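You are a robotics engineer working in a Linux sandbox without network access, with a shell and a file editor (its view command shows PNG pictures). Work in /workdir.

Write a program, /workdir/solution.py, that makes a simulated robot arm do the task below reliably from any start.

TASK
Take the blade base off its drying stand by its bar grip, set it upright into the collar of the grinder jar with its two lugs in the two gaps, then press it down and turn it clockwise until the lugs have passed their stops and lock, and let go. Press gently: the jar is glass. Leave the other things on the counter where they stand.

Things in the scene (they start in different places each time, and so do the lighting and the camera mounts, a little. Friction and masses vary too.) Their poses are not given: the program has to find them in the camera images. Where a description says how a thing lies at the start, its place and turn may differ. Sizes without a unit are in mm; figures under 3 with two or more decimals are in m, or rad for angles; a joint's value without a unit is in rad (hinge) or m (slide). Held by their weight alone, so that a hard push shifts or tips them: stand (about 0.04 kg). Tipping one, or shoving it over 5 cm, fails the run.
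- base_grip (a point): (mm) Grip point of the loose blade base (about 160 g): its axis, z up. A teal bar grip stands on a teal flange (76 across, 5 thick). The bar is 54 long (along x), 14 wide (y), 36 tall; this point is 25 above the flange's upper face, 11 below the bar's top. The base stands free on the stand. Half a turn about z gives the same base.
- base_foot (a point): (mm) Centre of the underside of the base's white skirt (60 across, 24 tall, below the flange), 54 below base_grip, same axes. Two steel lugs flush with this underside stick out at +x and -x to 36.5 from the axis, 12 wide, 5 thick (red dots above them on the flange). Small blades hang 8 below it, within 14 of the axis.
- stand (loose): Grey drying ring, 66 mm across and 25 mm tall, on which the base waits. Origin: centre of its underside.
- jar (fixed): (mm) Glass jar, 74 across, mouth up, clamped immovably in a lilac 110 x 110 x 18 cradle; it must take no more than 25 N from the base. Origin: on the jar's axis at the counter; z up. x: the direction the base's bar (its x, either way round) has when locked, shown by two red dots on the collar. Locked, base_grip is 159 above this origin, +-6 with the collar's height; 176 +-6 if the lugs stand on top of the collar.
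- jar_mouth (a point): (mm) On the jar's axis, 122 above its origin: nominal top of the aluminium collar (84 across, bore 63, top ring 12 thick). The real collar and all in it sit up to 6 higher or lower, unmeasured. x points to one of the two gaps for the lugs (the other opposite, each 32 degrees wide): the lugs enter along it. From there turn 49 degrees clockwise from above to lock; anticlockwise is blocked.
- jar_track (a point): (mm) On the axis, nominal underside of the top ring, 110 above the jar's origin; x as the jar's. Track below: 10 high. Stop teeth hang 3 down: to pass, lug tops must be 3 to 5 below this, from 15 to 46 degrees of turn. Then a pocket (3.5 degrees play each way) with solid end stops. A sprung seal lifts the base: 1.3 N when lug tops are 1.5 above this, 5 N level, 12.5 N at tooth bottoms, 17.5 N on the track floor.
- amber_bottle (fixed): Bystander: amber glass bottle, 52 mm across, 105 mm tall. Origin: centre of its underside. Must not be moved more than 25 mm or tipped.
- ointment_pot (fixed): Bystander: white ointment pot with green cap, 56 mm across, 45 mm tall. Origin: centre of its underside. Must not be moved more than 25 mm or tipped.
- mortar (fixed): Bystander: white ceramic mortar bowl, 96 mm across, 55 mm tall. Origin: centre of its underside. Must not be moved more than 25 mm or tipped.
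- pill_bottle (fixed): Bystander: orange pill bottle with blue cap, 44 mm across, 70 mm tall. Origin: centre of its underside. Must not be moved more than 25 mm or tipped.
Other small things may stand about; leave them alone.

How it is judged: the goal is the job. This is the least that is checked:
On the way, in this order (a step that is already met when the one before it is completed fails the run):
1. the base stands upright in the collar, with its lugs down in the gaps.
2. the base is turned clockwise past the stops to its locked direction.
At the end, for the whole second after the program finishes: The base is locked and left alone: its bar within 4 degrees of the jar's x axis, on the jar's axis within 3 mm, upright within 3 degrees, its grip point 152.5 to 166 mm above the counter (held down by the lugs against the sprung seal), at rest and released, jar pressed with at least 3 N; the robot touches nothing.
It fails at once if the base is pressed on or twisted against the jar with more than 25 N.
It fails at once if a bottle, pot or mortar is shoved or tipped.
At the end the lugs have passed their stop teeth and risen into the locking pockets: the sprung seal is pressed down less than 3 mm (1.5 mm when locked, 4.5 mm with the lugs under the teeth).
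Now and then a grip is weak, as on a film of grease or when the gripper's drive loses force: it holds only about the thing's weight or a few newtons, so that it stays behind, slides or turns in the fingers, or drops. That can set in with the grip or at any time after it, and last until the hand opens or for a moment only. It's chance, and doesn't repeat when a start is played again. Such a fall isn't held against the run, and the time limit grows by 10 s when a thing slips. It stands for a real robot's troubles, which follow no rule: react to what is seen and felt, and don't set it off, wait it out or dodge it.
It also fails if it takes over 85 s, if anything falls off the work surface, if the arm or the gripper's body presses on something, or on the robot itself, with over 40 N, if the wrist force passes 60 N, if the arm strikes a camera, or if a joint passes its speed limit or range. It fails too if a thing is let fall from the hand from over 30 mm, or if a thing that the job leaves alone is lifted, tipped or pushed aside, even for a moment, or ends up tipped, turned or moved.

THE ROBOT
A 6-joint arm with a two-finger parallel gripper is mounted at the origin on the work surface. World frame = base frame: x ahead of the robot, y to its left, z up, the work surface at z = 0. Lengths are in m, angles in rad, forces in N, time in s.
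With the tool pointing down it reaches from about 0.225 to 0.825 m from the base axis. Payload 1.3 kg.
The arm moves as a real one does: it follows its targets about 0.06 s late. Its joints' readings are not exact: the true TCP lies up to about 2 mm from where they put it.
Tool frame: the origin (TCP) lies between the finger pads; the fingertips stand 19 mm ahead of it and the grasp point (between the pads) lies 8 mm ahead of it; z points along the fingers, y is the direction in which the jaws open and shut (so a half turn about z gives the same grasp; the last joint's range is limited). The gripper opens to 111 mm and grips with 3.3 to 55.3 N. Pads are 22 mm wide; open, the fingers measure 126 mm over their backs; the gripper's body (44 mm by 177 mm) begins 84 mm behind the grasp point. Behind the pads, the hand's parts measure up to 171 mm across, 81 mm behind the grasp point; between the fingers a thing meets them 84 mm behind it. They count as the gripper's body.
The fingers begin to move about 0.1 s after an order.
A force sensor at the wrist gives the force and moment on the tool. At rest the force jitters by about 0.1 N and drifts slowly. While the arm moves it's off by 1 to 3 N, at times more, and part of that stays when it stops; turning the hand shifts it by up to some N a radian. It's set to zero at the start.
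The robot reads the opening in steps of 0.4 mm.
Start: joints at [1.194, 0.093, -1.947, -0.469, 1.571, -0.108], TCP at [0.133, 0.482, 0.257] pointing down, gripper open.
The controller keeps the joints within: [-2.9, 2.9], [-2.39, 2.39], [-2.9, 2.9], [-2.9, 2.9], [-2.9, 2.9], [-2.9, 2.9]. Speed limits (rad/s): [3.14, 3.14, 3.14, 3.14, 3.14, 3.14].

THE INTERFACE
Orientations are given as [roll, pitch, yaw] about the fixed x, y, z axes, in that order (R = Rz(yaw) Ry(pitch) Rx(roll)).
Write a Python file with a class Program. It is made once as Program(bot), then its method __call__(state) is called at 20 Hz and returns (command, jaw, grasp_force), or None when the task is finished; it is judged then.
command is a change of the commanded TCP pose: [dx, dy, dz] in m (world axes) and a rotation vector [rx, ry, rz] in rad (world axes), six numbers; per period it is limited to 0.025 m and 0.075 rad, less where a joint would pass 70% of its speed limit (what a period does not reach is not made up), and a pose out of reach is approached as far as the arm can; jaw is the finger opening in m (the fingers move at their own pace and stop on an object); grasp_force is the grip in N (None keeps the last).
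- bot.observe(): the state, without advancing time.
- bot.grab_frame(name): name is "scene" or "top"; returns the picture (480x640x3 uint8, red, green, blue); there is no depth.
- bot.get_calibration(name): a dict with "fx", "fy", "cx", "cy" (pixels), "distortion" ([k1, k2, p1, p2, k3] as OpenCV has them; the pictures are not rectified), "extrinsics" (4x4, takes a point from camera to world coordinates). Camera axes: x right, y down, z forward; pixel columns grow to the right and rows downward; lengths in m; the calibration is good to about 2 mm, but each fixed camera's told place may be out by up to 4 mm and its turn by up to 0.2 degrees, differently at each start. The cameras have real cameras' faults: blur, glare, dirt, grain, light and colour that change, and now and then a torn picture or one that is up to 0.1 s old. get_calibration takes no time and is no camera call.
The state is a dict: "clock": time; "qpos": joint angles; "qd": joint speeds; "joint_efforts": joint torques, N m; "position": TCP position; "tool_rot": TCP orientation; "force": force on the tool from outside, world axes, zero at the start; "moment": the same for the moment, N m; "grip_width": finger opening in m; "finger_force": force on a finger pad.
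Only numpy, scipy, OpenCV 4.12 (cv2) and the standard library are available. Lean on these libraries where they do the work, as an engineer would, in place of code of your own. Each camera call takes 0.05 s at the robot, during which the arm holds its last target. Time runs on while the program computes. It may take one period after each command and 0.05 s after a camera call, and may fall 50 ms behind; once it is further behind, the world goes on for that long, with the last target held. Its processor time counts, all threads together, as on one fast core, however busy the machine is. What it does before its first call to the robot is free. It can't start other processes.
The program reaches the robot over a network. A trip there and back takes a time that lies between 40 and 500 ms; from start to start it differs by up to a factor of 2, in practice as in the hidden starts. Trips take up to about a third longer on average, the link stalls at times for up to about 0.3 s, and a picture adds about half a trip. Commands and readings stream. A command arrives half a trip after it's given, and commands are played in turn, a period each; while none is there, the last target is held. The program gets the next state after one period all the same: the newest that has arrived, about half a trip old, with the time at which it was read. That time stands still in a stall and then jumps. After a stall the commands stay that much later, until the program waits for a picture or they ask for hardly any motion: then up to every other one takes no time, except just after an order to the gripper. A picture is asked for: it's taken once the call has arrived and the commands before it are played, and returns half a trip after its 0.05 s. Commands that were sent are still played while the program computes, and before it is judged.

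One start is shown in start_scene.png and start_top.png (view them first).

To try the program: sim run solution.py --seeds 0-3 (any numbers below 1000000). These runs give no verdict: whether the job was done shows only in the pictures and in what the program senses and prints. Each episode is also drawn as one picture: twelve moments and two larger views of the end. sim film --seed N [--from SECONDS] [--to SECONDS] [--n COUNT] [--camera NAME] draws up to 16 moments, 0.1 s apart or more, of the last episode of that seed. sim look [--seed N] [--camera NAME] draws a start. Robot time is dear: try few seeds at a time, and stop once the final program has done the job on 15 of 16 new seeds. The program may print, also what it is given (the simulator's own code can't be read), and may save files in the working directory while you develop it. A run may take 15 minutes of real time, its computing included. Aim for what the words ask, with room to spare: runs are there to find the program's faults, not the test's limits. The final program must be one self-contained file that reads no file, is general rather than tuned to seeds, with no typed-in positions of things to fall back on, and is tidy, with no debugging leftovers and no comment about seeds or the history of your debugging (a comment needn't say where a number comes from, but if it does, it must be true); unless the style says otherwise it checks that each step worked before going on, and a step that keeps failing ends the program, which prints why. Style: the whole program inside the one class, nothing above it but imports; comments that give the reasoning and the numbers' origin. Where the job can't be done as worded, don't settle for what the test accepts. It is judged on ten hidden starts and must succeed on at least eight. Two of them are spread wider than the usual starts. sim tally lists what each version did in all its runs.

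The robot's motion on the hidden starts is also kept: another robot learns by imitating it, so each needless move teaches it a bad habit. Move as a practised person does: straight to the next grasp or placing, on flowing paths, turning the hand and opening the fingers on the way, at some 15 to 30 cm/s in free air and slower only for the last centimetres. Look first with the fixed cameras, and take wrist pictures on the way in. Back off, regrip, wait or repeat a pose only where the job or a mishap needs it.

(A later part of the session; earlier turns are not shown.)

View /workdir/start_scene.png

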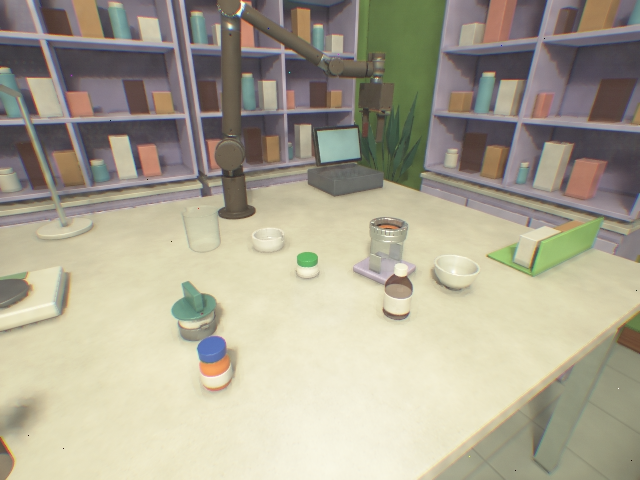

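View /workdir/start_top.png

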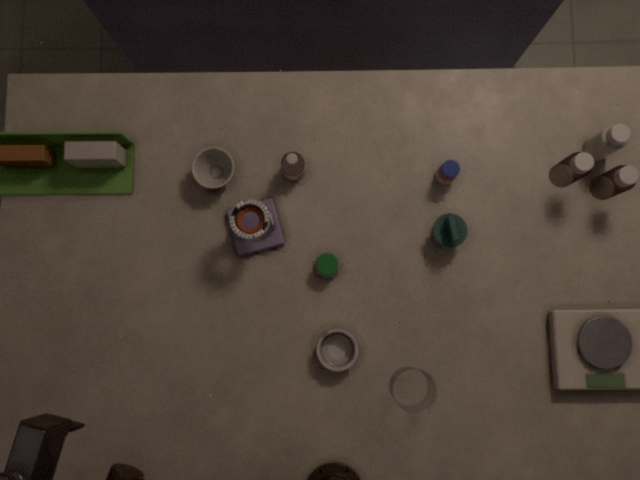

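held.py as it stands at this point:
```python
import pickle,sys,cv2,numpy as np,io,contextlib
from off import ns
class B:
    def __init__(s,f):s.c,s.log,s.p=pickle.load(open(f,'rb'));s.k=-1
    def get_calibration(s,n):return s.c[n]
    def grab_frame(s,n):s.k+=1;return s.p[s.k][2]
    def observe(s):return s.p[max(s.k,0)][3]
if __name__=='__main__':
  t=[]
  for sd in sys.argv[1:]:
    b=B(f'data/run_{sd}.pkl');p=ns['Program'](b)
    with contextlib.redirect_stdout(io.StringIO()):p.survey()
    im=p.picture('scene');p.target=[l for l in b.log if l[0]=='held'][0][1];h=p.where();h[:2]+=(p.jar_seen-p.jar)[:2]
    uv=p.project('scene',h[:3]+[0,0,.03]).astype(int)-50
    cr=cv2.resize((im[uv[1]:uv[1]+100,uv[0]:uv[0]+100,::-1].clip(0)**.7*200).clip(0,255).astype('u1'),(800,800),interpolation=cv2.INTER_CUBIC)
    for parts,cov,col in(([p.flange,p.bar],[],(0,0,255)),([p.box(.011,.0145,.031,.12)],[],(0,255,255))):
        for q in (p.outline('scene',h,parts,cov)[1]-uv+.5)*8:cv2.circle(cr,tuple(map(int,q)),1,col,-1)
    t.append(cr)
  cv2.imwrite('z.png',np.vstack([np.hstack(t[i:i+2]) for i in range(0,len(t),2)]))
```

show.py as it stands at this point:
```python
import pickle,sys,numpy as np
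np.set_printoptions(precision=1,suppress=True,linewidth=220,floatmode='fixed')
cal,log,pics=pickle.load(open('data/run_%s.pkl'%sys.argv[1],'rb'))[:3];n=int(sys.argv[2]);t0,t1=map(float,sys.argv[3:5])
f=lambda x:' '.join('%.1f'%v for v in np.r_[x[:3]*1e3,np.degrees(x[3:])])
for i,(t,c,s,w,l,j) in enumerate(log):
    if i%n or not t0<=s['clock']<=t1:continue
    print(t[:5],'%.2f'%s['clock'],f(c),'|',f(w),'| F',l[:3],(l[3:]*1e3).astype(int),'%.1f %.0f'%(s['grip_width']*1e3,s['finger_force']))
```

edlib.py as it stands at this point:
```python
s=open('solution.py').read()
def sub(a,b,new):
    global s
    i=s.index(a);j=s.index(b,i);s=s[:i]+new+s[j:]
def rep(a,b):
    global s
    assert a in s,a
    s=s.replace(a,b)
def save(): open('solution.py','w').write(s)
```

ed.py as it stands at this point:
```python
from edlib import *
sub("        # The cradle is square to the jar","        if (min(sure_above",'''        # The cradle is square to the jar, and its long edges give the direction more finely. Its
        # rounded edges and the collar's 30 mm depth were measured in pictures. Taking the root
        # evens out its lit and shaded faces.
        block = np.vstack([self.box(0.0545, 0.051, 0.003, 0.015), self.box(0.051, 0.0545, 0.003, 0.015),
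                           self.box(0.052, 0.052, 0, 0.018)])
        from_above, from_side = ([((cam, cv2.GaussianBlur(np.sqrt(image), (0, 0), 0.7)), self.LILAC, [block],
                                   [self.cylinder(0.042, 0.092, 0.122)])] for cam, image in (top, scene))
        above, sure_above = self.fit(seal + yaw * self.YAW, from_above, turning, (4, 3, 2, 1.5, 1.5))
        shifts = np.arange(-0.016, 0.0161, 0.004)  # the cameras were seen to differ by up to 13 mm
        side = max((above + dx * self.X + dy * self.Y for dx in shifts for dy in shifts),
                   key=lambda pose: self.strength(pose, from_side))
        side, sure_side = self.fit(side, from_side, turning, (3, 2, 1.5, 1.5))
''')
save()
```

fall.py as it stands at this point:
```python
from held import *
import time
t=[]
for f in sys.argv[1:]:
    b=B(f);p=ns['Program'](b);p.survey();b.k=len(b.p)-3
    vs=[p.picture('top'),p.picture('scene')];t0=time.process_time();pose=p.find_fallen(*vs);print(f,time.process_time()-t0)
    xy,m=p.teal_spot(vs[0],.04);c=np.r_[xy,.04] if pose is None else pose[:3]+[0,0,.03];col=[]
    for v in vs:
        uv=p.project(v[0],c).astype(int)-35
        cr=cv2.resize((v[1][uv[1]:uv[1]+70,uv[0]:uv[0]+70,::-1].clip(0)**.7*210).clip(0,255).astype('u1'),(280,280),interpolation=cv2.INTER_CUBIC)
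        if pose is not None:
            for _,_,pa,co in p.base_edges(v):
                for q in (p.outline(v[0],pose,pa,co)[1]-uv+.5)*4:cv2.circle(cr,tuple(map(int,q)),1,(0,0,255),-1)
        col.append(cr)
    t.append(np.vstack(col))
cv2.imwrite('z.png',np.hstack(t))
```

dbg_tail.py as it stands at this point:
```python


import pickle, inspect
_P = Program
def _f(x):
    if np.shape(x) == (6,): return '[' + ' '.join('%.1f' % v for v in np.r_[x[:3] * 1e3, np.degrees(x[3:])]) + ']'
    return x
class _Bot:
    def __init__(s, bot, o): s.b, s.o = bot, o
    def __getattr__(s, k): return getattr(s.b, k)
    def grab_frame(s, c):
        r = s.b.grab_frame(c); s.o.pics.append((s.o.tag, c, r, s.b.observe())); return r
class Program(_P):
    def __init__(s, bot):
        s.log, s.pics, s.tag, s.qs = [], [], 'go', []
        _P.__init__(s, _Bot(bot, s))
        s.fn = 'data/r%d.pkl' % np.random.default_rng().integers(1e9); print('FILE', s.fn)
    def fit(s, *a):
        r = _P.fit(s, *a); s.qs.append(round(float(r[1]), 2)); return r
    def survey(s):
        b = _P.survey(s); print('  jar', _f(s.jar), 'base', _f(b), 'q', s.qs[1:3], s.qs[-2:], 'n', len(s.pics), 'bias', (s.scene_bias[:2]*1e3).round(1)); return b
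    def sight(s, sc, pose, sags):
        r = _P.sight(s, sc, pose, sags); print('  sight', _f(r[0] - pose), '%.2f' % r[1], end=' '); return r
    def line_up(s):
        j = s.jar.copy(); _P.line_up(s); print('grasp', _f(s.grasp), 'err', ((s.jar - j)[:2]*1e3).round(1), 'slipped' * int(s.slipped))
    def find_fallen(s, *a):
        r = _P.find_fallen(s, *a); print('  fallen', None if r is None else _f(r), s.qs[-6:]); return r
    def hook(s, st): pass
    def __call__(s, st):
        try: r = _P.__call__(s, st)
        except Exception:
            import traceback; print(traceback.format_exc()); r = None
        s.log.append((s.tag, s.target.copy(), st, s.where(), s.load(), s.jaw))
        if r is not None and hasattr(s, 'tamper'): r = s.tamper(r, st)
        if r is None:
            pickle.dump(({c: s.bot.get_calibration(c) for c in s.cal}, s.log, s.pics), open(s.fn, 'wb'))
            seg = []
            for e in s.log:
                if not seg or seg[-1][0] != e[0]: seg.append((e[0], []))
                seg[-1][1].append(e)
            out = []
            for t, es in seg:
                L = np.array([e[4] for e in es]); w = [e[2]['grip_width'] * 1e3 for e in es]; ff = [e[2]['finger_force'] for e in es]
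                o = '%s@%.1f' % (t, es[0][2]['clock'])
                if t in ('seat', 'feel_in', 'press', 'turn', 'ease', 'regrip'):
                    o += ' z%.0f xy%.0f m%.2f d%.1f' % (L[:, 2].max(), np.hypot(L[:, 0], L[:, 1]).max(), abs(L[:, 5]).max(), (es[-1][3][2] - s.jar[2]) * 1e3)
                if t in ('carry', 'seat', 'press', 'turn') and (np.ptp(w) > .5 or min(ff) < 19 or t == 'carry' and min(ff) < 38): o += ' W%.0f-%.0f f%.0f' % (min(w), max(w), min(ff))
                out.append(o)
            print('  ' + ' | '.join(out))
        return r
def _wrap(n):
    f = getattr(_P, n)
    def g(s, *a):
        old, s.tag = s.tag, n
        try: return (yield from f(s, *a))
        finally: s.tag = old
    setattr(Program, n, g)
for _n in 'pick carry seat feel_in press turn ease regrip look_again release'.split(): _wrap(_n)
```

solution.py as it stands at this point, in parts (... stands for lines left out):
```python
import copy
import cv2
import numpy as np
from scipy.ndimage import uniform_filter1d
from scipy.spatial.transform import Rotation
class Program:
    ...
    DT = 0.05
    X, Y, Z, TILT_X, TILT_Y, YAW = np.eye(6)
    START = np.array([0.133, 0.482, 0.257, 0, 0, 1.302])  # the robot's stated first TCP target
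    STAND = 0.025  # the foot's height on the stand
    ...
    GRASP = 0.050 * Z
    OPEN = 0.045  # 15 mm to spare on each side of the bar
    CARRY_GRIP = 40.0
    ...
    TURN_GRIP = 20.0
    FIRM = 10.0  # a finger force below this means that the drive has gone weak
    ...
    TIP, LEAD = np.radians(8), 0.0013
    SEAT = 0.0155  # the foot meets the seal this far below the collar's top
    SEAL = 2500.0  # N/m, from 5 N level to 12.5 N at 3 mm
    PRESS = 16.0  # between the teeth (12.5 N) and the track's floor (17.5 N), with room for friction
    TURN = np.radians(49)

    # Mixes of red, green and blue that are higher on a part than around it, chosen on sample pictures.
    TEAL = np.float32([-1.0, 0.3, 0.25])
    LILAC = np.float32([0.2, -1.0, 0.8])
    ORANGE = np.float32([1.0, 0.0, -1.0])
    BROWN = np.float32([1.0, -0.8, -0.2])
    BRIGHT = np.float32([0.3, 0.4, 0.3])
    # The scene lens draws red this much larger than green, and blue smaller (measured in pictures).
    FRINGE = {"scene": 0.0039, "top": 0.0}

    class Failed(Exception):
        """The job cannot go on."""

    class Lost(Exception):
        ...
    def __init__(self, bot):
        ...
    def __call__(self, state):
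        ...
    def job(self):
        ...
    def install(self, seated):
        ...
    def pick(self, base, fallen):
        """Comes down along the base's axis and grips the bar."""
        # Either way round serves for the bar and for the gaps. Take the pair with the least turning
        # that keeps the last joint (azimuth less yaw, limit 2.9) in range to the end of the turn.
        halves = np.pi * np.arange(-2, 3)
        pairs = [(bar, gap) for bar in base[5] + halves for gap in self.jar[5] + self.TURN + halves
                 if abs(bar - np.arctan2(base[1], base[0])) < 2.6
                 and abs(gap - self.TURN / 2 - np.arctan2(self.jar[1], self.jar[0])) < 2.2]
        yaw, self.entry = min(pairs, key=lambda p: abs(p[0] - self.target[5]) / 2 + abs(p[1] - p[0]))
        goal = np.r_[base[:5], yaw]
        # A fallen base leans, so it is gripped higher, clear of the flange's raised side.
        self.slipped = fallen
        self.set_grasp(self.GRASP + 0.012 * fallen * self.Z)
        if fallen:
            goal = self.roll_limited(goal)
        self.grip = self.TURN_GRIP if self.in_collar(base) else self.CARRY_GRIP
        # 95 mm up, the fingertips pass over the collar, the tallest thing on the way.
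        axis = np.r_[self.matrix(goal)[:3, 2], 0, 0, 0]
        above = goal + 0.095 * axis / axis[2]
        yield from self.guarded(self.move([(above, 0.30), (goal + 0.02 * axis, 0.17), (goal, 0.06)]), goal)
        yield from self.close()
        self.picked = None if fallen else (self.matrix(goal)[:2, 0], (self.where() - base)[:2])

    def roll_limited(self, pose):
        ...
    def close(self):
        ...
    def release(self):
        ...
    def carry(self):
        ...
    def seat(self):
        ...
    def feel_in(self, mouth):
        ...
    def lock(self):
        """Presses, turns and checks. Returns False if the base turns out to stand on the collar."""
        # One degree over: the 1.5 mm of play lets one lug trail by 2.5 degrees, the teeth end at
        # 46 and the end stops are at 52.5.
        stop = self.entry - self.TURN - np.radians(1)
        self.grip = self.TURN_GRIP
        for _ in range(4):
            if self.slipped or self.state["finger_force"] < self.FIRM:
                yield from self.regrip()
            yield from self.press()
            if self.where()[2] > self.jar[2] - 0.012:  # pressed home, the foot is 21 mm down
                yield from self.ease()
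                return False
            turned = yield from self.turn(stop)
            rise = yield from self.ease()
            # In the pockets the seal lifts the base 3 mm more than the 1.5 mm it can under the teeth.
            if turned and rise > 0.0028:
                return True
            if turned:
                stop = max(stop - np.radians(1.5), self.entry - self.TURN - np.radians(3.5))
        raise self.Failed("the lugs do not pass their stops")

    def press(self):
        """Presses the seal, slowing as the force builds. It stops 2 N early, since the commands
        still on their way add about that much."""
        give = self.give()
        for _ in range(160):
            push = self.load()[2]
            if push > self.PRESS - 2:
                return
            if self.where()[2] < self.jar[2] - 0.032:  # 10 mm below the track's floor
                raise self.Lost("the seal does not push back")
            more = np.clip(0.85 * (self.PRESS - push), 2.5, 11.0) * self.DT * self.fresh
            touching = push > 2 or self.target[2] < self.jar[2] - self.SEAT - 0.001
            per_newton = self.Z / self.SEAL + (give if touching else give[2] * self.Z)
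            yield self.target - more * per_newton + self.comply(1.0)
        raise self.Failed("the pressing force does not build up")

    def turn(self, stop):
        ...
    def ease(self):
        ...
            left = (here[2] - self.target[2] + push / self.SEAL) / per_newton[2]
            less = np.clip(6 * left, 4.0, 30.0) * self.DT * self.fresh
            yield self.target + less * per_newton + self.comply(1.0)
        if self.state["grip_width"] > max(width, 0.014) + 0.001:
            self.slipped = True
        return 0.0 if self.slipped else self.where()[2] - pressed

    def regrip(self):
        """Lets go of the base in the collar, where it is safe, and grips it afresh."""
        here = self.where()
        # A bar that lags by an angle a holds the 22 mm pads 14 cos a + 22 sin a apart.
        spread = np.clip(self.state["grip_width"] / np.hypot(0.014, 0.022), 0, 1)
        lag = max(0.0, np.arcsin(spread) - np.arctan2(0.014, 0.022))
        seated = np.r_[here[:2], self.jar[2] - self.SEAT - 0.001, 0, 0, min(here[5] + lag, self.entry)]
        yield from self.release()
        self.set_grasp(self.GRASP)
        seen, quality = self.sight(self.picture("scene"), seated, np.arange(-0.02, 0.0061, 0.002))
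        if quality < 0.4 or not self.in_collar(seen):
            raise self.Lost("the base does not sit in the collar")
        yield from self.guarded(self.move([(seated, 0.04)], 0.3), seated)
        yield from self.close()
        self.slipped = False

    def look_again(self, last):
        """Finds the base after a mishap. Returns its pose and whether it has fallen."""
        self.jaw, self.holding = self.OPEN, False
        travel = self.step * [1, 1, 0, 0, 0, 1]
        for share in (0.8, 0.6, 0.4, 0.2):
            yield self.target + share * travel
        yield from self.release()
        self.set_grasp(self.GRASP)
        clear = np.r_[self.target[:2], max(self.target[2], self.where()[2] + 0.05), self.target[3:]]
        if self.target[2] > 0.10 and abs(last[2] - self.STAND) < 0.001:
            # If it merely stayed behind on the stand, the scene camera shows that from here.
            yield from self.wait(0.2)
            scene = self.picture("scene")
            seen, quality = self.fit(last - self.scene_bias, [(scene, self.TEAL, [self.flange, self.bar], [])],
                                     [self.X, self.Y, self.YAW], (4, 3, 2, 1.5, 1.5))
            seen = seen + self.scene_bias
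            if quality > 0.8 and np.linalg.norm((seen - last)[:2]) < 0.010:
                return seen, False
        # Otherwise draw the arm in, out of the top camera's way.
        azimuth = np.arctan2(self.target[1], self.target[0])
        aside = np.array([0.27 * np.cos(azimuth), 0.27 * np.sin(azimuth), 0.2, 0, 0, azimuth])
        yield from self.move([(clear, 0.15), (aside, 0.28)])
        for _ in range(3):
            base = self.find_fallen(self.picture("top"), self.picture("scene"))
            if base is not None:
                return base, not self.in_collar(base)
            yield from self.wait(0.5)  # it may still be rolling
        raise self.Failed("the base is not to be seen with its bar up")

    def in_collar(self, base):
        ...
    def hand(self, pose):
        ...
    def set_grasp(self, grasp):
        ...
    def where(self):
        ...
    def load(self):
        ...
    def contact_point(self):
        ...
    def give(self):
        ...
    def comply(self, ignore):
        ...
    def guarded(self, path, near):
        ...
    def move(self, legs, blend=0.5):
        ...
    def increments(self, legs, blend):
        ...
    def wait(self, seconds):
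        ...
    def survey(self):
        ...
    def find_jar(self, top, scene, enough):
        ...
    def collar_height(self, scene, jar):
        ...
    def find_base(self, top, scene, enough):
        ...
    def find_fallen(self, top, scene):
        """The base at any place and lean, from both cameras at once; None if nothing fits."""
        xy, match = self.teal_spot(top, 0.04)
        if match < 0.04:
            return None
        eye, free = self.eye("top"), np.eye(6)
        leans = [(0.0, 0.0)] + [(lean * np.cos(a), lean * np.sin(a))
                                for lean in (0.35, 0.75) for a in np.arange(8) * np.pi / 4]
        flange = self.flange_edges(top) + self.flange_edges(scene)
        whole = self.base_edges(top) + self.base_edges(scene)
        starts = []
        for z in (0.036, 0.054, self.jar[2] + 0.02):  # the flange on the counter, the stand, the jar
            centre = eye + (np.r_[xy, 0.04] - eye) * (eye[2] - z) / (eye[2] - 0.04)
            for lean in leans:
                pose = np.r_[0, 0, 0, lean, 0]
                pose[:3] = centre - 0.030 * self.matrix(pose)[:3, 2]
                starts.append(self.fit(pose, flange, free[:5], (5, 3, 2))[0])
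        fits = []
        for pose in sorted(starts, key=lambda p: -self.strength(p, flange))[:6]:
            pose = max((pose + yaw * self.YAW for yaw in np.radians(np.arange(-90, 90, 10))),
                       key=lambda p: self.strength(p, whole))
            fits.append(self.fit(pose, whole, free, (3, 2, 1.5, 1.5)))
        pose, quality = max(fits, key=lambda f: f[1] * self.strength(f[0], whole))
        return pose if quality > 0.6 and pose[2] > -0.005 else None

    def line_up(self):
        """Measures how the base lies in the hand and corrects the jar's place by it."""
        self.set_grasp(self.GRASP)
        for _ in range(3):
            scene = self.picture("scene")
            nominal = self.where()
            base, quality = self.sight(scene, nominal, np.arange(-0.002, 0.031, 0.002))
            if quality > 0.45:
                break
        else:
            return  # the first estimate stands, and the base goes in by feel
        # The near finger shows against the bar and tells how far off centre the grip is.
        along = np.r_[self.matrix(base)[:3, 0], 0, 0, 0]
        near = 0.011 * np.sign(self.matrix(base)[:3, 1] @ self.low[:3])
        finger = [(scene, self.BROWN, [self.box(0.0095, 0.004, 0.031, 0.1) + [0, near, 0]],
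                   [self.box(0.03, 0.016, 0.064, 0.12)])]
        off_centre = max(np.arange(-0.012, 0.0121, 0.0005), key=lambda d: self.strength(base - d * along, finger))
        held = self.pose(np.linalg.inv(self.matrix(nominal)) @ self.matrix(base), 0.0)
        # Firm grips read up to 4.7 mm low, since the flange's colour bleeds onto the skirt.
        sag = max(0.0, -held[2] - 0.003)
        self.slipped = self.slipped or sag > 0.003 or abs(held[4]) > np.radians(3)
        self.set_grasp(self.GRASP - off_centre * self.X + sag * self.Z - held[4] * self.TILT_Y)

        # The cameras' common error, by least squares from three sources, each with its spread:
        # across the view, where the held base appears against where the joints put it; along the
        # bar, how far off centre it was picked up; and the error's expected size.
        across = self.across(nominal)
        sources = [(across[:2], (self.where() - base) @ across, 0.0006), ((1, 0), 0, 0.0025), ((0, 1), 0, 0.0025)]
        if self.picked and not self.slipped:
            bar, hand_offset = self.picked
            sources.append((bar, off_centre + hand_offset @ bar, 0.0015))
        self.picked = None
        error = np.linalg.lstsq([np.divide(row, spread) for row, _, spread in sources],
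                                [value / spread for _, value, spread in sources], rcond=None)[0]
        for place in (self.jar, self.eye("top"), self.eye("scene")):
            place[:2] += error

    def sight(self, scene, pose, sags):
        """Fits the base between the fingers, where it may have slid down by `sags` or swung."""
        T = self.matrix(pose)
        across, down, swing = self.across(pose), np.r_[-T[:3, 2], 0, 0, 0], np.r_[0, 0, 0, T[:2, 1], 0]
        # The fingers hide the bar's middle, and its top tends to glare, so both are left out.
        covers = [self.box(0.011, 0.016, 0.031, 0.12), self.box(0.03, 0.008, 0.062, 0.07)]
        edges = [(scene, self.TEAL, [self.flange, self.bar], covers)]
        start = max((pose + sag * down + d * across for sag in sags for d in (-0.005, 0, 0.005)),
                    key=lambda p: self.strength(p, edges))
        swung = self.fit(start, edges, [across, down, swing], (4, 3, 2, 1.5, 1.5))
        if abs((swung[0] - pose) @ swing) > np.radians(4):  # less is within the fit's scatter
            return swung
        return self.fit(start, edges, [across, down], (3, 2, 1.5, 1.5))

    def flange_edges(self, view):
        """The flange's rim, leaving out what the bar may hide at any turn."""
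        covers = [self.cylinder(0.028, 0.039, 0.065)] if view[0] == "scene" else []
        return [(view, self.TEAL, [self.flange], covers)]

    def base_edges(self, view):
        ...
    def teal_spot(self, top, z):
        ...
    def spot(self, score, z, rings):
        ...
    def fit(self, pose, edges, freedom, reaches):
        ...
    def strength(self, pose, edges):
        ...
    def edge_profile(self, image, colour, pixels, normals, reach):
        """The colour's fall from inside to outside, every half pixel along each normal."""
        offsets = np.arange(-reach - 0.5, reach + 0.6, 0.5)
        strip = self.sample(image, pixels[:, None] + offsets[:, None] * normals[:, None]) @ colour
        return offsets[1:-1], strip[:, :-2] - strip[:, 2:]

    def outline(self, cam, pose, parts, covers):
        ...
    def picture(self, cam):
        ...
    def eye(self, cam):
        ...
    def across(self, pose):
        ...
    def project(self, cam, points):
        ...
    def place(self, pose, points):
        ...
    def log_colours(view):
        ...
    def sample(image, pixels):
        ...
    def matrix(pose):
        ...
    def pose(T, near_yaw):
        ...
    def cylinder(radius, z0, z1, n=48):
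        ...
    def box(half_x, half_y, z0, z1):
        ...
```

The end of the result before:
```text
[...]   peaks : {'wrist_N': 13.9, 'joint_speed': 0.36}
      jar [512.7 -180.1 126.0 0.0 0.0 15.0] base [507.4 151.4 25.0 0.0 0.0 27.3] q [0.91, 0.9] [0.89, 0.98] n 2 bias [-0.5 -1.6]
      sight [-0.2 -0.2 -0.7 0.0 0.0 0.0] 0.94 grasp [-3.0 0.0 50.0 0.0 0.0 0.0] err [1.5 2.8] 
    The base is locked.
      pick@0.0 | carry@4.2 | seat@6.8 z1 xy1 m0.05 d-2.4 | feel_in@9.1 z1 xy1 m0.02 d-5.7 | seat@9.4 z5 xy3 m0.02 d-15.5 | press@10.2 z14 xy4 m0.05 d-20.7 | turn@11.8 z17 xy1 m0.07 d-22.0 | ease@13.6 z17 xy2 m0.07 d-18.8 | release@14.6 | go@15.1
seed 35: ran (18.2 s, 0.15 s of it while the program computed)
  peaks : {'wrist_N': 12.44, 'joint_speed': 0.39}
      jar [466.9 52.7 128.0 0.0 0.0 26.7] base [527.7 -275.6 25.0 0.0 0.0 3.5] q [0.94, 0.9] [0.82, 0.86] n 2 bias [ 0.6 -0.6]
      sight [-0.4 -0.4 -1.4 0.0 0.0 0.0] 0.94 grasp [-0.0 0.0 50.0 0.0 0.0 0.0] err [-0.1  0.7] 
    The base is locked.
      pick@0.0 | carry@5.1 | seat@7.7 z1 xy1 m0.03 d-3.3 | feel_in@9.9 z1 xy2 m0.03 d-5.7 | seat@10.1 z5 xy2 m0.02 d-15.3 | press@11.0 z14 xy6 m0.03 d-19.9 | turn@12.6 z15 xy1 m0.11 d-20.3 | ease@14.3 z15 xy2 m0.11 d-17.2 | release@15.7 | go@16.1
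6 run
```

```bash
cd /workdir; cat > hv.py <<'E'
from held import *
t=[]
for a in sys.argv[1:]:
    sd,k=a.split(':');b=B(f'data/run_{sd}.pkl');p=ns['Program'](b)
    with contextlib.redirect_stdout(io.StringIO()):base=p.survey()
    b.k=int(k)-1;v=p.picture('scene');im=v[1];p.target=p.jar+0;h=p.where()
    uv=p.project('scene',h[:3]+[0,0,.015]).astype(int)-45
    c=im[uv[1]:uv[1]+90,uv[0]:uv[0]+90];col=[]
    for x in (c[...,::-1].clip(0)**.7*210,np.dstack([c@p.TEAL*400+210]*3)):
      cr=cv2.resize(x.clip(0,255).astype('u1'),(450,450),interpolation=cv2.INTER_CUBIC)
      for q in (p.outline('scene',h,[p.flange,p.bar],[])[1]-uv+.5)*5:cv2.circle(cr,tuple(map(int,q)),1,(0,0,255),-1)
      col.append(cr)
    t.append(np.vstack(col))
cv2.imwrite('z.png',np.hstack(t))
E
python3 hv.py 32:2 32:3 33:2 30:2 >/dev/null; python3 show.py 30 2 4.8 7.5 | awk '{print $1,$2,$NF}' | tr '\n' ';'; cp data/run_32.pkl data/keep_32.pkl;cp data/run_33.pkl data/keep_33.pkl; ls -t pics | head
```

View /workdir/z.png

```text
pick 4.88 0;pick 4.97 0;carry 5.07 40;carry 5.17 40;carry 5.27 40;carry 5.38 40;carry 5.47 40;carry 5.58 40;carry 5.67 40;carry 5.78 40;carry 5.88 40;carry 5.97 40;carry 6.07 40;carry 6.17 40;carry 6.28 40;carry 6.38 40;carry 6.48 40;carry 6.58 40;carry 6.67 12;carry 6.78 40;carry 6.88 40;carry 6.97 40;carry 7.08 40;carry 7.17 40;carry 7.27 40;carry 7.38 40;film_48_35.png
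film_48_34.png
film_48_33.png
film_48_32.png
film_48_31.png
film_48_30.png
film_42_25.png
film_42_24.png
film_42_23.png
film_42_22.png
```

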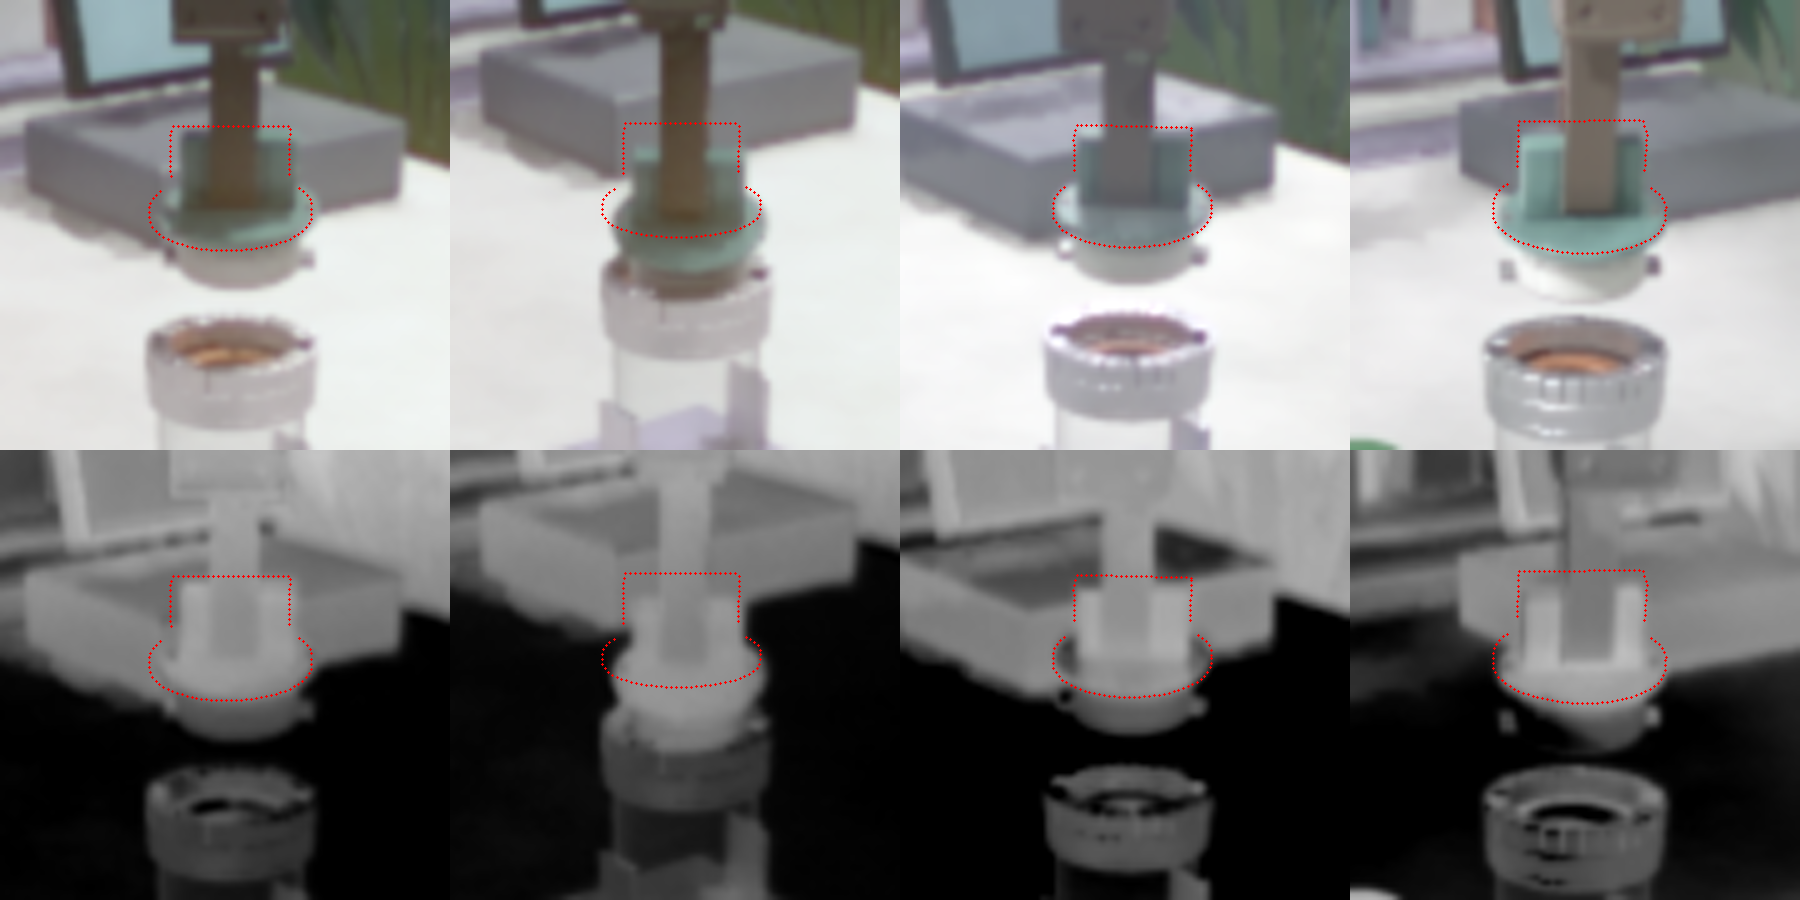

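```bash
cd /workdir; cat > ed.py <<'E'
from edlib import *
rep('''        strip = self.sample(image, pixels[:, None] + offsets[:, None] * normals[:, None]) @ colour
        return offsets[1:-1], strip[:, :-2] - strip[:, 2:]''','''        strip = self.sample(image, pixels[:, None] + offsets[:, None] * normals[:, None])
        return offsets[1:-1], ((strip[:, :-2] - strip[:, 2:]) @ np.atleast_2d(colour).T).max(2)''')
rep('''"""The colour's fall from inside to outside, every half pixel along each normal."""''','''"""The colour's fall from inside to outside, every half pixel along each normal. Of several
        colours the largest fall counts."""''')
save()
E
python3 ed.py; cat > sg.py <<'E'
from held import *
import glob
np.set_printoptions(precision=1,suppress=True,linewidth=220)
for sd in list(range(12))+list(range(30,36)):
    b=B(f'data/run_{sd}.pkl');p=ns['Program'](b)
    with contextlib.redirect_stdout(io.StringIO()):base=p.survey()
    sc=p.picture('scene');p.target=p.jar+0;h=p.where();T=p.matrix(h)
    ac,down=p.across(h),np.r_[-T[:3,2],0,0,0]
    cov=[p.box(0.011, 0.016, 0.031, 0.12), p.box(0.03, 0.008, 0.062, 0.07)]
    A=(sc,p.TEAL,[p.flange,p.bar],cov);C=(sc,-p.BROWN,[p.flange,p.bar],cov[:1]);C2=(sc,-p.BROWN,[p.flange,p.bar],cov);S=(sc,[p.BRIGHT,-p.BRIGHT],[p.cylinder(.03,0,.024)],[p.flange,p.bar])
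    sags=np.arange(-.002,.031,.002);out=''
    G=[np.array([[p.strength(h+s*down+d*ac,[e]) for d in(-.008,-.004,0,.004,.008)] for s in sags]) for e in(A,C,S)]
    for w in((1,0,0),(0,1,0),(1,0,1),(1,2,1),(0,2,1),(1,3,.7)):
        g=sum(a*x for a,x in zip(w,G)).max(1);out+=' %2.0f/%.2f'%(sags[g.argmax()]*1e3,g[:5].max()/g[7:].max())
    g=G[0]+2*G[1]+G[2];i,j=np.unravel_index(g.argmax(),g.shape);st=h+sags[i]*down+(j-2)*.004*ac
    for e in([A],[A,S],[C2],[A,C2,S]):
        r,q=p.fit(st,e,[ac,down,np.r_[0,0,0,T[:2,1],0]],(3,2,1.5,1.5));sw=np.degrees((r-h)[3:5]@T[:2,1]);r,q=p.fit(st,e,[ac,down],(3,2,1.5,1.5));out+=' | %4.1f %4.1f s%4.1f q%.2f'%((r-h)@ac*1e3,(r-h)@down*1e3,sw,q)
    print('%2d'%sd,out)
E
python3 sg.py | grep -v FILE
```

```text
 0   0/1.21 -2/1.56  0/1.53  0/1.58 -2/1.59 -2/1.59 |  0.4  0.3 s 0.5 q0.94 |  0.6  0.2 s 0.3 q0.93 | -2.2  0.2 s-4.6 q0.48 |  0.5  0.4 s-0.1 q0.69
 1  -2/1.21 -2/1.44 -2/1.26 -2/1.27 -2/1.24 -2/1.32 |  5.4 -0.9 s 0.0 q1.00 |  5.2 -0.8 s 0.2 q0.89 |  7.8 -1.1 s-0.3 q0.88 |  5.4 -1.1 s 0.4 q0.70
 2   4/1.36  2/1.81  4/1.34  2/1.52  2/1.51  2/1.62 | -2.5  4.1 s 0.0 q0.94 | -2.4  4.0 s 0.0 q0.89 | -4.3  0.8 s-1.1 q0.62 | -2.5  3.8 s-0.2 q0.64
 3   2/1.46 -2/1.69  2/1.34  0/1.59  0/1.47  0/1.66 | -1.4  2.7 s 0.2 q0.90 | -0.9  2.3 s-0.3 q0.92 | -0.2 -2.0 s 1.4 q0.66 | -0.8  2.3 s-0.4 q0.62
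 4  -2/1.80  0/1.75 -2/1.18 -2/1.37 -2/1.14 -2/1.48 |  2.5 -1.0 s 0.1 q0.97 |  2.4 -1.0 s 0.4 q0.78 |  1.3 -0.4 s-2.8 q0.52 |  2.3 -0.9 s 0.2 q0.66
 5  -2/1.64 -2/1.58  0/1.55  0/1.57  0/1.49 -2/1.58 | -0.8 -0.5 s 0.0 q0.92 | -0.9 -0.6 s 0.1 q0.82 |  0.7 -1.2 s-0.7 q0.55 | -0.8 -0.9 s-0.6 q0.56
 6   0/1.12  0/1.55  0/1.38  0/1.47  0/1.54  0/1.49 | -1.0  0.8 s-0.7 q0.89 | -1.0  0.7 s-0.6 q0.88 | -3.6 -1.6 s-2.8 q0.67 | -1.3  0.7 s 0.3 q0.65
 7   0/1.49 -2/1.99  0/1.24  0/1.50  0/1.47  0/1.63 | -0.9  2.0 s 5.2 q0.53 | -0.3  1.1 s 0.2 q0.59 |  0.6 -2.3 s 1.7 q0.72 |  0.8 -0.6 s-0.2 q0.57
 8   2/1.10  2/2.01  6/1.26  2/1.55  2/1.49  2/1.73 | -2.9  4.8 s-1.7 q0.72 | -2.3  6.3 s-1.8 q0.55 | -4.2  0.8 s-1.2 q0.76 | -3.2  4.9 s-0.9 q0.48
 9   2/1.22  0/1.72  2/1.39  2/1.49  0/1.53  0/1.54 |  0.7  3.2 s-3.0 q0.78 |  0.9  3.0 s-3.1 q0.78 | -0.3  2.1 s 0.3 q0.55 |  0.3  1.8 s-2.6 q0.67
10   0/1.72 -2/2.02  0/1.76 -2/1.96 -2/1.85 -2/2.03 |  3.7  0.5 s 0.2 q0.97 |  3.6  0.3 s 0.3 q0.92 |  4.9  0.1 s-0.2 q0.86 |  3.9  0.5 s 0.1 q0.72
11   0/1.52  0/1.66  0/1.60  0/1.65  0/1.42  0/1.68 |  3.3  1.3 s 0.7 q0.96 |  3.2  1.3 s 0.9 q0.89 |  5.2  1.0 s 0.4 q0.78 |  3.5  1.4 s 0.7 q0.70
30   6/1.32  4/1.62  4/1.16  4/1.30  4/1.26  4/1.40 |  0.9  5.5 s-1.6 q0.86 |  1.1  5.2 s-1.0 q0.69 | -0.6  3.5 s-1.7 q0.82 |  1.1  4.5 s-1.6 q0.63
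31   0/1.15 -2/1.61  2/1.25  0/1.35  0/1.34  0/1.42 | -0.9  1.2 s-0.9 q0.86 | -0.8  1.2 s-1.0 q0.86 |  1.0  0.2 s 1.4 q0.55 | -0.7  1.3 s-1.0 q0.69
32  20/0.93 -2/1.80  0/1.26 -2/1.48 -2/1.64 -2/1.57 |  3.4  0.9 s 3.0 q0.70 |  3.5  0.7 s 1.6 q0.74 |  2.8 -2.3 s-2.9 q0.49 |  3.9 -0.1 s 0.0 q0.64
33  18/0.70 -2/1.24  0/1.04 -2/1.19 -2/1.38 -2/1.24 |  0.1  0.7 s-0.5 q0.64 |  0.4  0.8 s-1.1 q0.71 |  0.5 -0.4 s 1.4 q0.59 |  0.4  0.1 s-0.4 q0.65
34   0/2.00  0/1.81  0/1.58  0/1.74  0/1.55  0/1.81 | -0.2  0.7 s 0.5 q0.93 | -0.2  0.6 s 0.6 q0.85 | -0.3 -0.3 s-1.0 q0.65 | -0.2  0.2 s 0.1 q0.74
35   0/1.20 -2/1.81  0/1.43  0/1.59  0/1.66  0/1.65 | -0.6  1.4 s-1.2 q0.94 | -0.7  1.3 s-0.1 q0.92 |  0.3  1.7 s 3.6 q0.51 | -0.5  1.3 s-0.6 q0.73
```

```bash
cd /workdir; cat > ed.py <<'E'
from edlib import *
sub("    def sight(self","    def flange_edges",'''    def sight(self, scene, pose):
        """Fits the held base, which may have slid down the fingers or swung in them."""
        T = self.matrix(pose)
        across, down, swing = self.across(pose), np.r_[-T[:3, 2], 0, 0, 0], np.r_[0, 0, 0, T[:2, 1], 0]
        # The fingers hide the bar's middle, and its top tends to glare, so both are left out. The
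        # skirt's lower edge looks much like the flange's; fitting it too, and the teal's pure hue
        # besides, keeps one from being taken for the other.
        covers = [self.box(0.011, 0.016, 0.031, 0.12), self.box(0.03, 0.008, 0.062, 0.07)]
        teal = [self.flange, self.bar]
        edges = [(scene, self.TEAL, teal, covers), (scene, -4 * self.BROWN, teal, covers),
                 (scene, [self.BRIGHT, -self.BRIGHT], [self.cylinder(0.030, 0, 0.024)], teal)]
        start = max((pose + sag * down + d * across
                     for sag in np.arange(-0.001, 0.031, 0.003) for d in (-0.005, 0, 0.005)),
                    key=lambda p: self.strength(p, edges))
        swung = self.fit(start, edges, [across, down, swing], (3, 3, 2, 1.5))
        if abs((swung[0] - pose) @ swing) > np.radians(5):  # firm grips read up to 3 degrees
            return swung
        return self.fit(start, edges, [across, down], (3, 2, 1.5))

''')
rep("self.sight(scene, nominal, np.arange(-0.002, 0.031, 0.002))\n            if quality > 0.45:","self.sight(scene, nominal)\n            if quality > 0.35:")
rep("# Firm grips read up to 4.7 mm low,","# Firm grips read up to 5 mm low,")
sub("    def regrip(self):","    def look_again",'''    def regrip(self):
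        """Sets the base down in the collar, where it is safe to let go, and grips it afresh."""
        yield from self.press(5.0)
        here = self.where()
        # A bar that lags by an angle a holds the 22 mm pads 14 cos a + 22 sin a apart.
        spread = np.clip(self.state["grip_width"] / np.hypot(0.014, 0.022), 0, 1)
        lag = max(0.0, np.arcsin(spread) - np.arctan2(0.014, 0.022))
        seated = np.r_[here[:2], self.jar[2] - self.SEAT - 0.001, 0, 0, min(here[5] + lag, self.entry)]
        yield from self.release()
        self.set_grasp(self.GRASP)
        for goal in self.move([(seated, 0.02)], 0.3):
            if self.load()[2] > 5 and self.where()[2] > seated[2] + 0.006:  # the flange is too high
                raise self.Lost("the base does not sit in the collar")
            yield goal
        yield from self.close()
        self.slipped = False

''')
rep('''    def press(self):
        """Presses the seal, slowing as the force builds. It stops 2 N early, since the commands
        still on their way add about that much."""
        give = self.give()
''','''    def press(self, force):
        """Presses the seal, slowing as the force builds. It stops 2 N early, since the commands
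        still on their way add about that much."""
        give = self.give()
        lowest = self.jar[2] - 0.032 - (self.grasp - self.GRASP)[2]  # 10 mm below the track's floor
''')
rep("            if push > self.PRESS - 2:","            if push > force - 2:")
rep("            if self.where()[2] < self.jar[2] - 0.032:  # 10 mm below the track's floor","            if self.where()[2] < lowest:")
rep("0.85 * (self.PRESS - push)","0.85 * (force - push)")
rep("yield from self.press()","yield from self.press(self.PRESS)")
rep("        # A fallen base leans, so it is gripped higher, clear of the flange's raised side.","        # A fallen base stands low or leans, so it is gripped higher, to keep the hand clear.")
save()
E
python3 ed.py; sed -i 's/def sight(s, sc, pose, sags)/def sight(s, sc, pose)/; s/_P.sight(s, sc, pose, sags)/_P.sight(s, sc, pose)/' dbg_tail.py
cat > sg2.py <<'E'
from held import *
import time
for sd in sys.argv[1:]:
    b=B(f'data/run_{sd}.pkl');p=ns['Program'](b)
    with contextlib.redirect_stdout(io.StringIO()):base=p.survey()
    sc=p.picture('scene');p.target=p.jar+0;h=p.where();print(sd,end='');t=time.process_time()
    p.sight(sc,h);t=time.process_time()-t;p.sight(sc,h+.015*np.r_[p.matrix(h)[:3,2],0,0,0]);p.sight(sc,h+.17*np.r_[0,0,0,p.matrix(h)[:2,1],0]);print('%.2f'%t)
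E
OMP_NUM_THREADS=1 python3 sg2.py $(seq 0 11) $(seq 30 35) | grep -v FILE
sed 's/return pose if quality > 0.6 and/return pose if quality > 0.1 and/' solution.py > /tmp/s.py; cp solution.py /tmp/keep.py; cp /tmp/s.py solution.py; python3 fall.py data/drop_22.pkl data/keep_32.pkl | grep fallen; cp /tmp/keep.py solution.py; python3 -c "
import cv2;cv2.imwrite('z.png',cv2.resize(cv2.imread('z.png'),None,fx=2,fy=2))"
```

View /workdir/z.png

```text
0  sight [0.2 0.4 -0.4 0.0 0.0 0.0] 0.70   sight [-1.1 2.0 -15.3 0.0 0.0 0.0] 0.70   sight [0.3 0.7 -0.8 6.2 -8.1 0.0] 0.69 0.06
1  sight [2.3 4.8 0.9 0.0 0.0 0.0] 0.67   sight [0.3 5.3 -14.0 0.0 0.0 0.0] 0.67   sight [2.2 4.5 0.6 8.8 -2.5 0.0] 0.67 0.06
2  sight [-2.1 -1.4 -3.8 0.0 0.0 0.0] 0.65   sight [-3.5 0.1 -18.6 0.0 0.0 0.0] 0.64   sight [-1.8 -1.1 -3.8 6.6 -7.8 0.0] 0.66 0.06
3  sight [-0.7 -0.5 -1.8 0.0 0.0 0.0] 0.64   sight [-2.5 0.5 -16.7 0.0 0.0 0.0] 0.64   sight [-0.1 0.1 -1.3 9.4 -5.5 0.0] 0.62 0.06
4  sight [1.0 2.0 1.0 0.0 0.0 0.0] 0.66   sight [-0.4 3.6 -13.9 0.0 0.0 0.0] 0.65   sight [1.0 1.8 0.9 6.1 -7.1 0.0] 0.66 0.06
5  sight [-0.1 -0.8 0.9 0.0 0.0 0.0] 0.59   sight [-1.7 0.5 -14.0 0.0 0.0 0.0] 0.59   sight [-0.0 -0.6 0.7 7.7 -6.8 0.0] 0.57 0.06
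6  sight [-1.3 -1.5 0.1 0.0 0.0 0.0] 0.59   sight [-3.0 -0.4 -14.7 0.0 0.0 0.0] 0.63   sight [-1.7 -2.0 0.2 6.8 -5.4 0.0] 0.60 0.06
7  sight [0.7 0.6 0.6 0.0 0.0 0.0] 0.59   sight [-0.9 2.0 -14.3 0.0 0.0 0.0] 0.59   sight [0.7 0.7 0.4 6.9 -6.7 0.0] 0.61 0.06
8  sight [-2.3 -2.3 -4.4 0.0 0.0 0.0] 0.46   sight [-4.3 -1.5 -19.5 0.0 0.0 0.0] 0.46   sight [-1.9 -2.1 -4.3 9.8 -3.9 0.0] 0.46 0.06
9  sight [0.1 0.5 -2.1 0.0 0.0 0.0] 0.66   sight [-1.9 1.2 -16.9 0.0 0.0 0.0] 0.66   sight [1.5 1.7 -1.8 11.1 -4.7 0.0] 0.72 0.06
10  sight [0.4 3.9 -0.1 0.0 0.0 0.0] 0.73   sight [-1.1 5.5 -15.0 0.0 0.0 0.0] 0.74   sight [0.3 3.9 -0.1 6.5 -7.1 0.0] 0.75 0.06
11  sight [0.4 3.5 -1.1 0.0 0.0 0.0] 0.71   sight [-1.0 5.1 -16.0 0.0 0.0 0.0] 0.71   sight [0.2 3.0 -1.0 5.5 -6.9 0.0] 0.67 0.06
30  sight [0.1 1.2 -4.5 0.0 0.0 0.0] 0.63   sight [-1.7 2.2 -19.4 0.0 0.0 0.0] 0.63   sight [0.4 1.5 -4.3 9.3 -5.3 0.0] 0.66 0.06
31  sight [-0.3 -0.6 -1.4 0.0 0.0 0.0] 0.71   sight [-2.0 0.5 -16.3 0.0 0.0 0.0] 0.71   sight [-0.4 -0.3 -1.7 8.5 -5.8 0.0] 0.72 0.06
32  sight [2.3 3.1 0.2 0.0 0.0 0.0] 0.62   sight [0.8 4.4 -14.5 0.0 0.0 0.0] 0.61   sight [2.5 3.3 0.5 7.7 -6.6 0.0] 0.61 0.06
33  sight [0.2 0.3 0.0 0.0 0.0 0.0] 0.67   sight [-1.3 1.7 -14.8 0.0 0.0 0.0] 0.67   sight [0.3 0.5 -0.2 7.3 -6.9 0.0] 0.65 0.06
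34  sight [-0.1 -0.2 -0.2 0.0 0.0 0.0] 0.72   sight [-1.9 0.8 -15.1 0.0 0.0 0.0] 0.72   sight [-0.1 -0.3 -0.3 8.5 -4.3 0.0] 0.74 0.06
35  sight [-0.4 -0.4 -1.3 0.0 0.0 0.0] 0.73   sight [-2.4 0.1 -16.1 0.0 0.0 0.0] 0.73   sight [-0.3 -0.3 -1.4 9.4 -2.6 0.0] 0.74 0.06
  fallen [574.4 188.7 125.8 25.8 39.8 -81.4] [0.51, 0.55, 0.59, 0.62, 0.61, 0.52]
  fallen [479.6 133.7 103.9 3.4 4.9 38.5] [0.52, 0.52, 0.49, 0.51, 0.49, 0.54]
```

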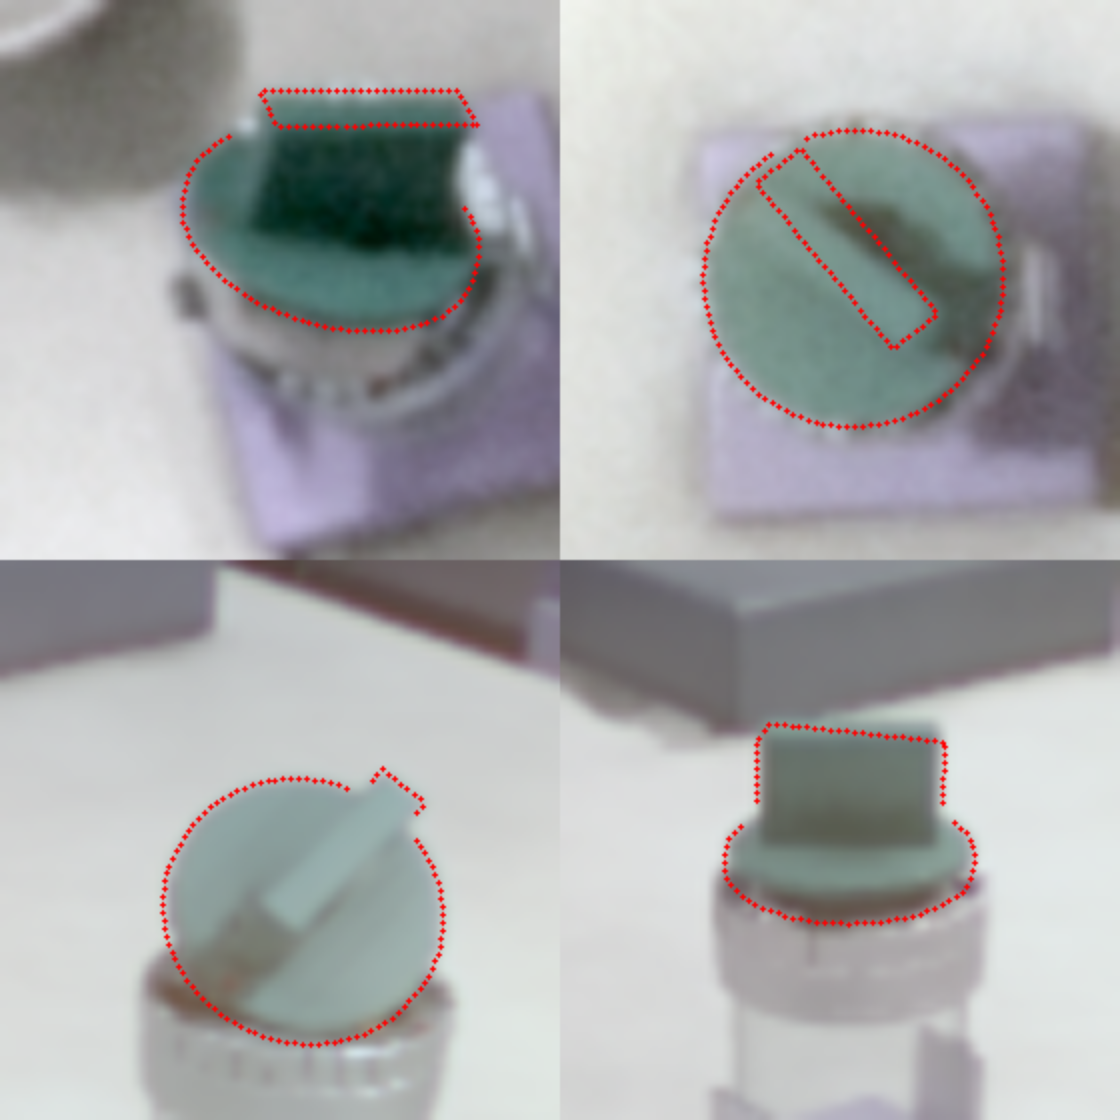

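```bash
cd /workdir; cat > ed.py <<'E'
from edlib import *
rep('''        whole = self.base_edges(top) + self.base_edges(scene)
''','''        # On the jar, the shadow under the flange passes for teal unless the hue is fitted too.
        whole = self.base_edges(top) + self.base_edges(scene) + [
            (view, self.HUE, [self.flange, self.bar], []) for view in (top, scene)]
''')
rep("(scene, -4 * self.BROWN, teal, covers)","(scene, self.HUE, teal, covers)")
rep("self.BROWN, [self.box(0.0095","-self.HUE, [self.box(0.0095")
rep("    BROWN = np.float32([1.0, -0.8, -0.2])\n","")
rep("    LILAC =","    HUE = np.float32([-4.0, 3.2, 0.8])  # teal again, but blind to shades of grey\n    LILAC =")
rep("quality > 0.6 and pose[2]","quality > 0.1 and pose[2]")
rep("""        xy, match = self.teal_spot(top, 0.04)
""","""        xy, match = self.teal_spot(top, 0.04)
        print(match)
""")
save()
E
python3 ed.py;  python3 fall.py data/drop_2*.pkl data/keep_32.pkl | grep -v "FILE\| jar"
```

View /workdir/z.png

```text
0.14010304
  fallen [543.5 22.3 -4.8 45.0 -9.8 -66.0] [0.32, 0.38, 0.29, 0.36, 0.26, 0.33]
data/drop_20.pkl 0.48854497499999994
0.05287975
  fallen [718.3 -285.3 42.0 46.2 -26.9 -54.7] [0.34, 0.35, 0.33, 0.28, 0.32, 0.34]
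data/drop_21.pkl 0.49184946799999985
0.22007072
  fallen [574.1 188.1 126.0 24.6 42.2 -76.0] [0.55, 0.56, 0.56, 0.55, 0.56, 0.57]
data/drop_22.pkl 0.48801595499999983
0.1818251
  fallen [509.7 154.2 -0.9 0.6 -0.1 -67.5] [0.8, 0.8, 0.79, 0.8, 0.8, 0.8]
data/drop_23.pkl 0.462804266
0.2403995
  fallen [478.9 -115.2 -0.2 -0.7 -0.3 30.3] [0.77, 0.76, 0.77, 0.77, 0.78, 0.77]
data/drop_24.pkl 0.49678524200000007
0.17301492
  fallen [442.0 -158.1 27.8 -71.6 15.0 33.4] [0.61, 0.61, 0.27, 0.25, 0.26, 0.26]
data/drop_25.pkl 0.492513239
0.20544453
  fallen [480.8 131.7 107.4 -0.5 1.1 49.7] [0.53, 0.45, 0.46, 0.45, 0.47, 0.46]
data/keep_32.pkl 0.4944949010000004
```

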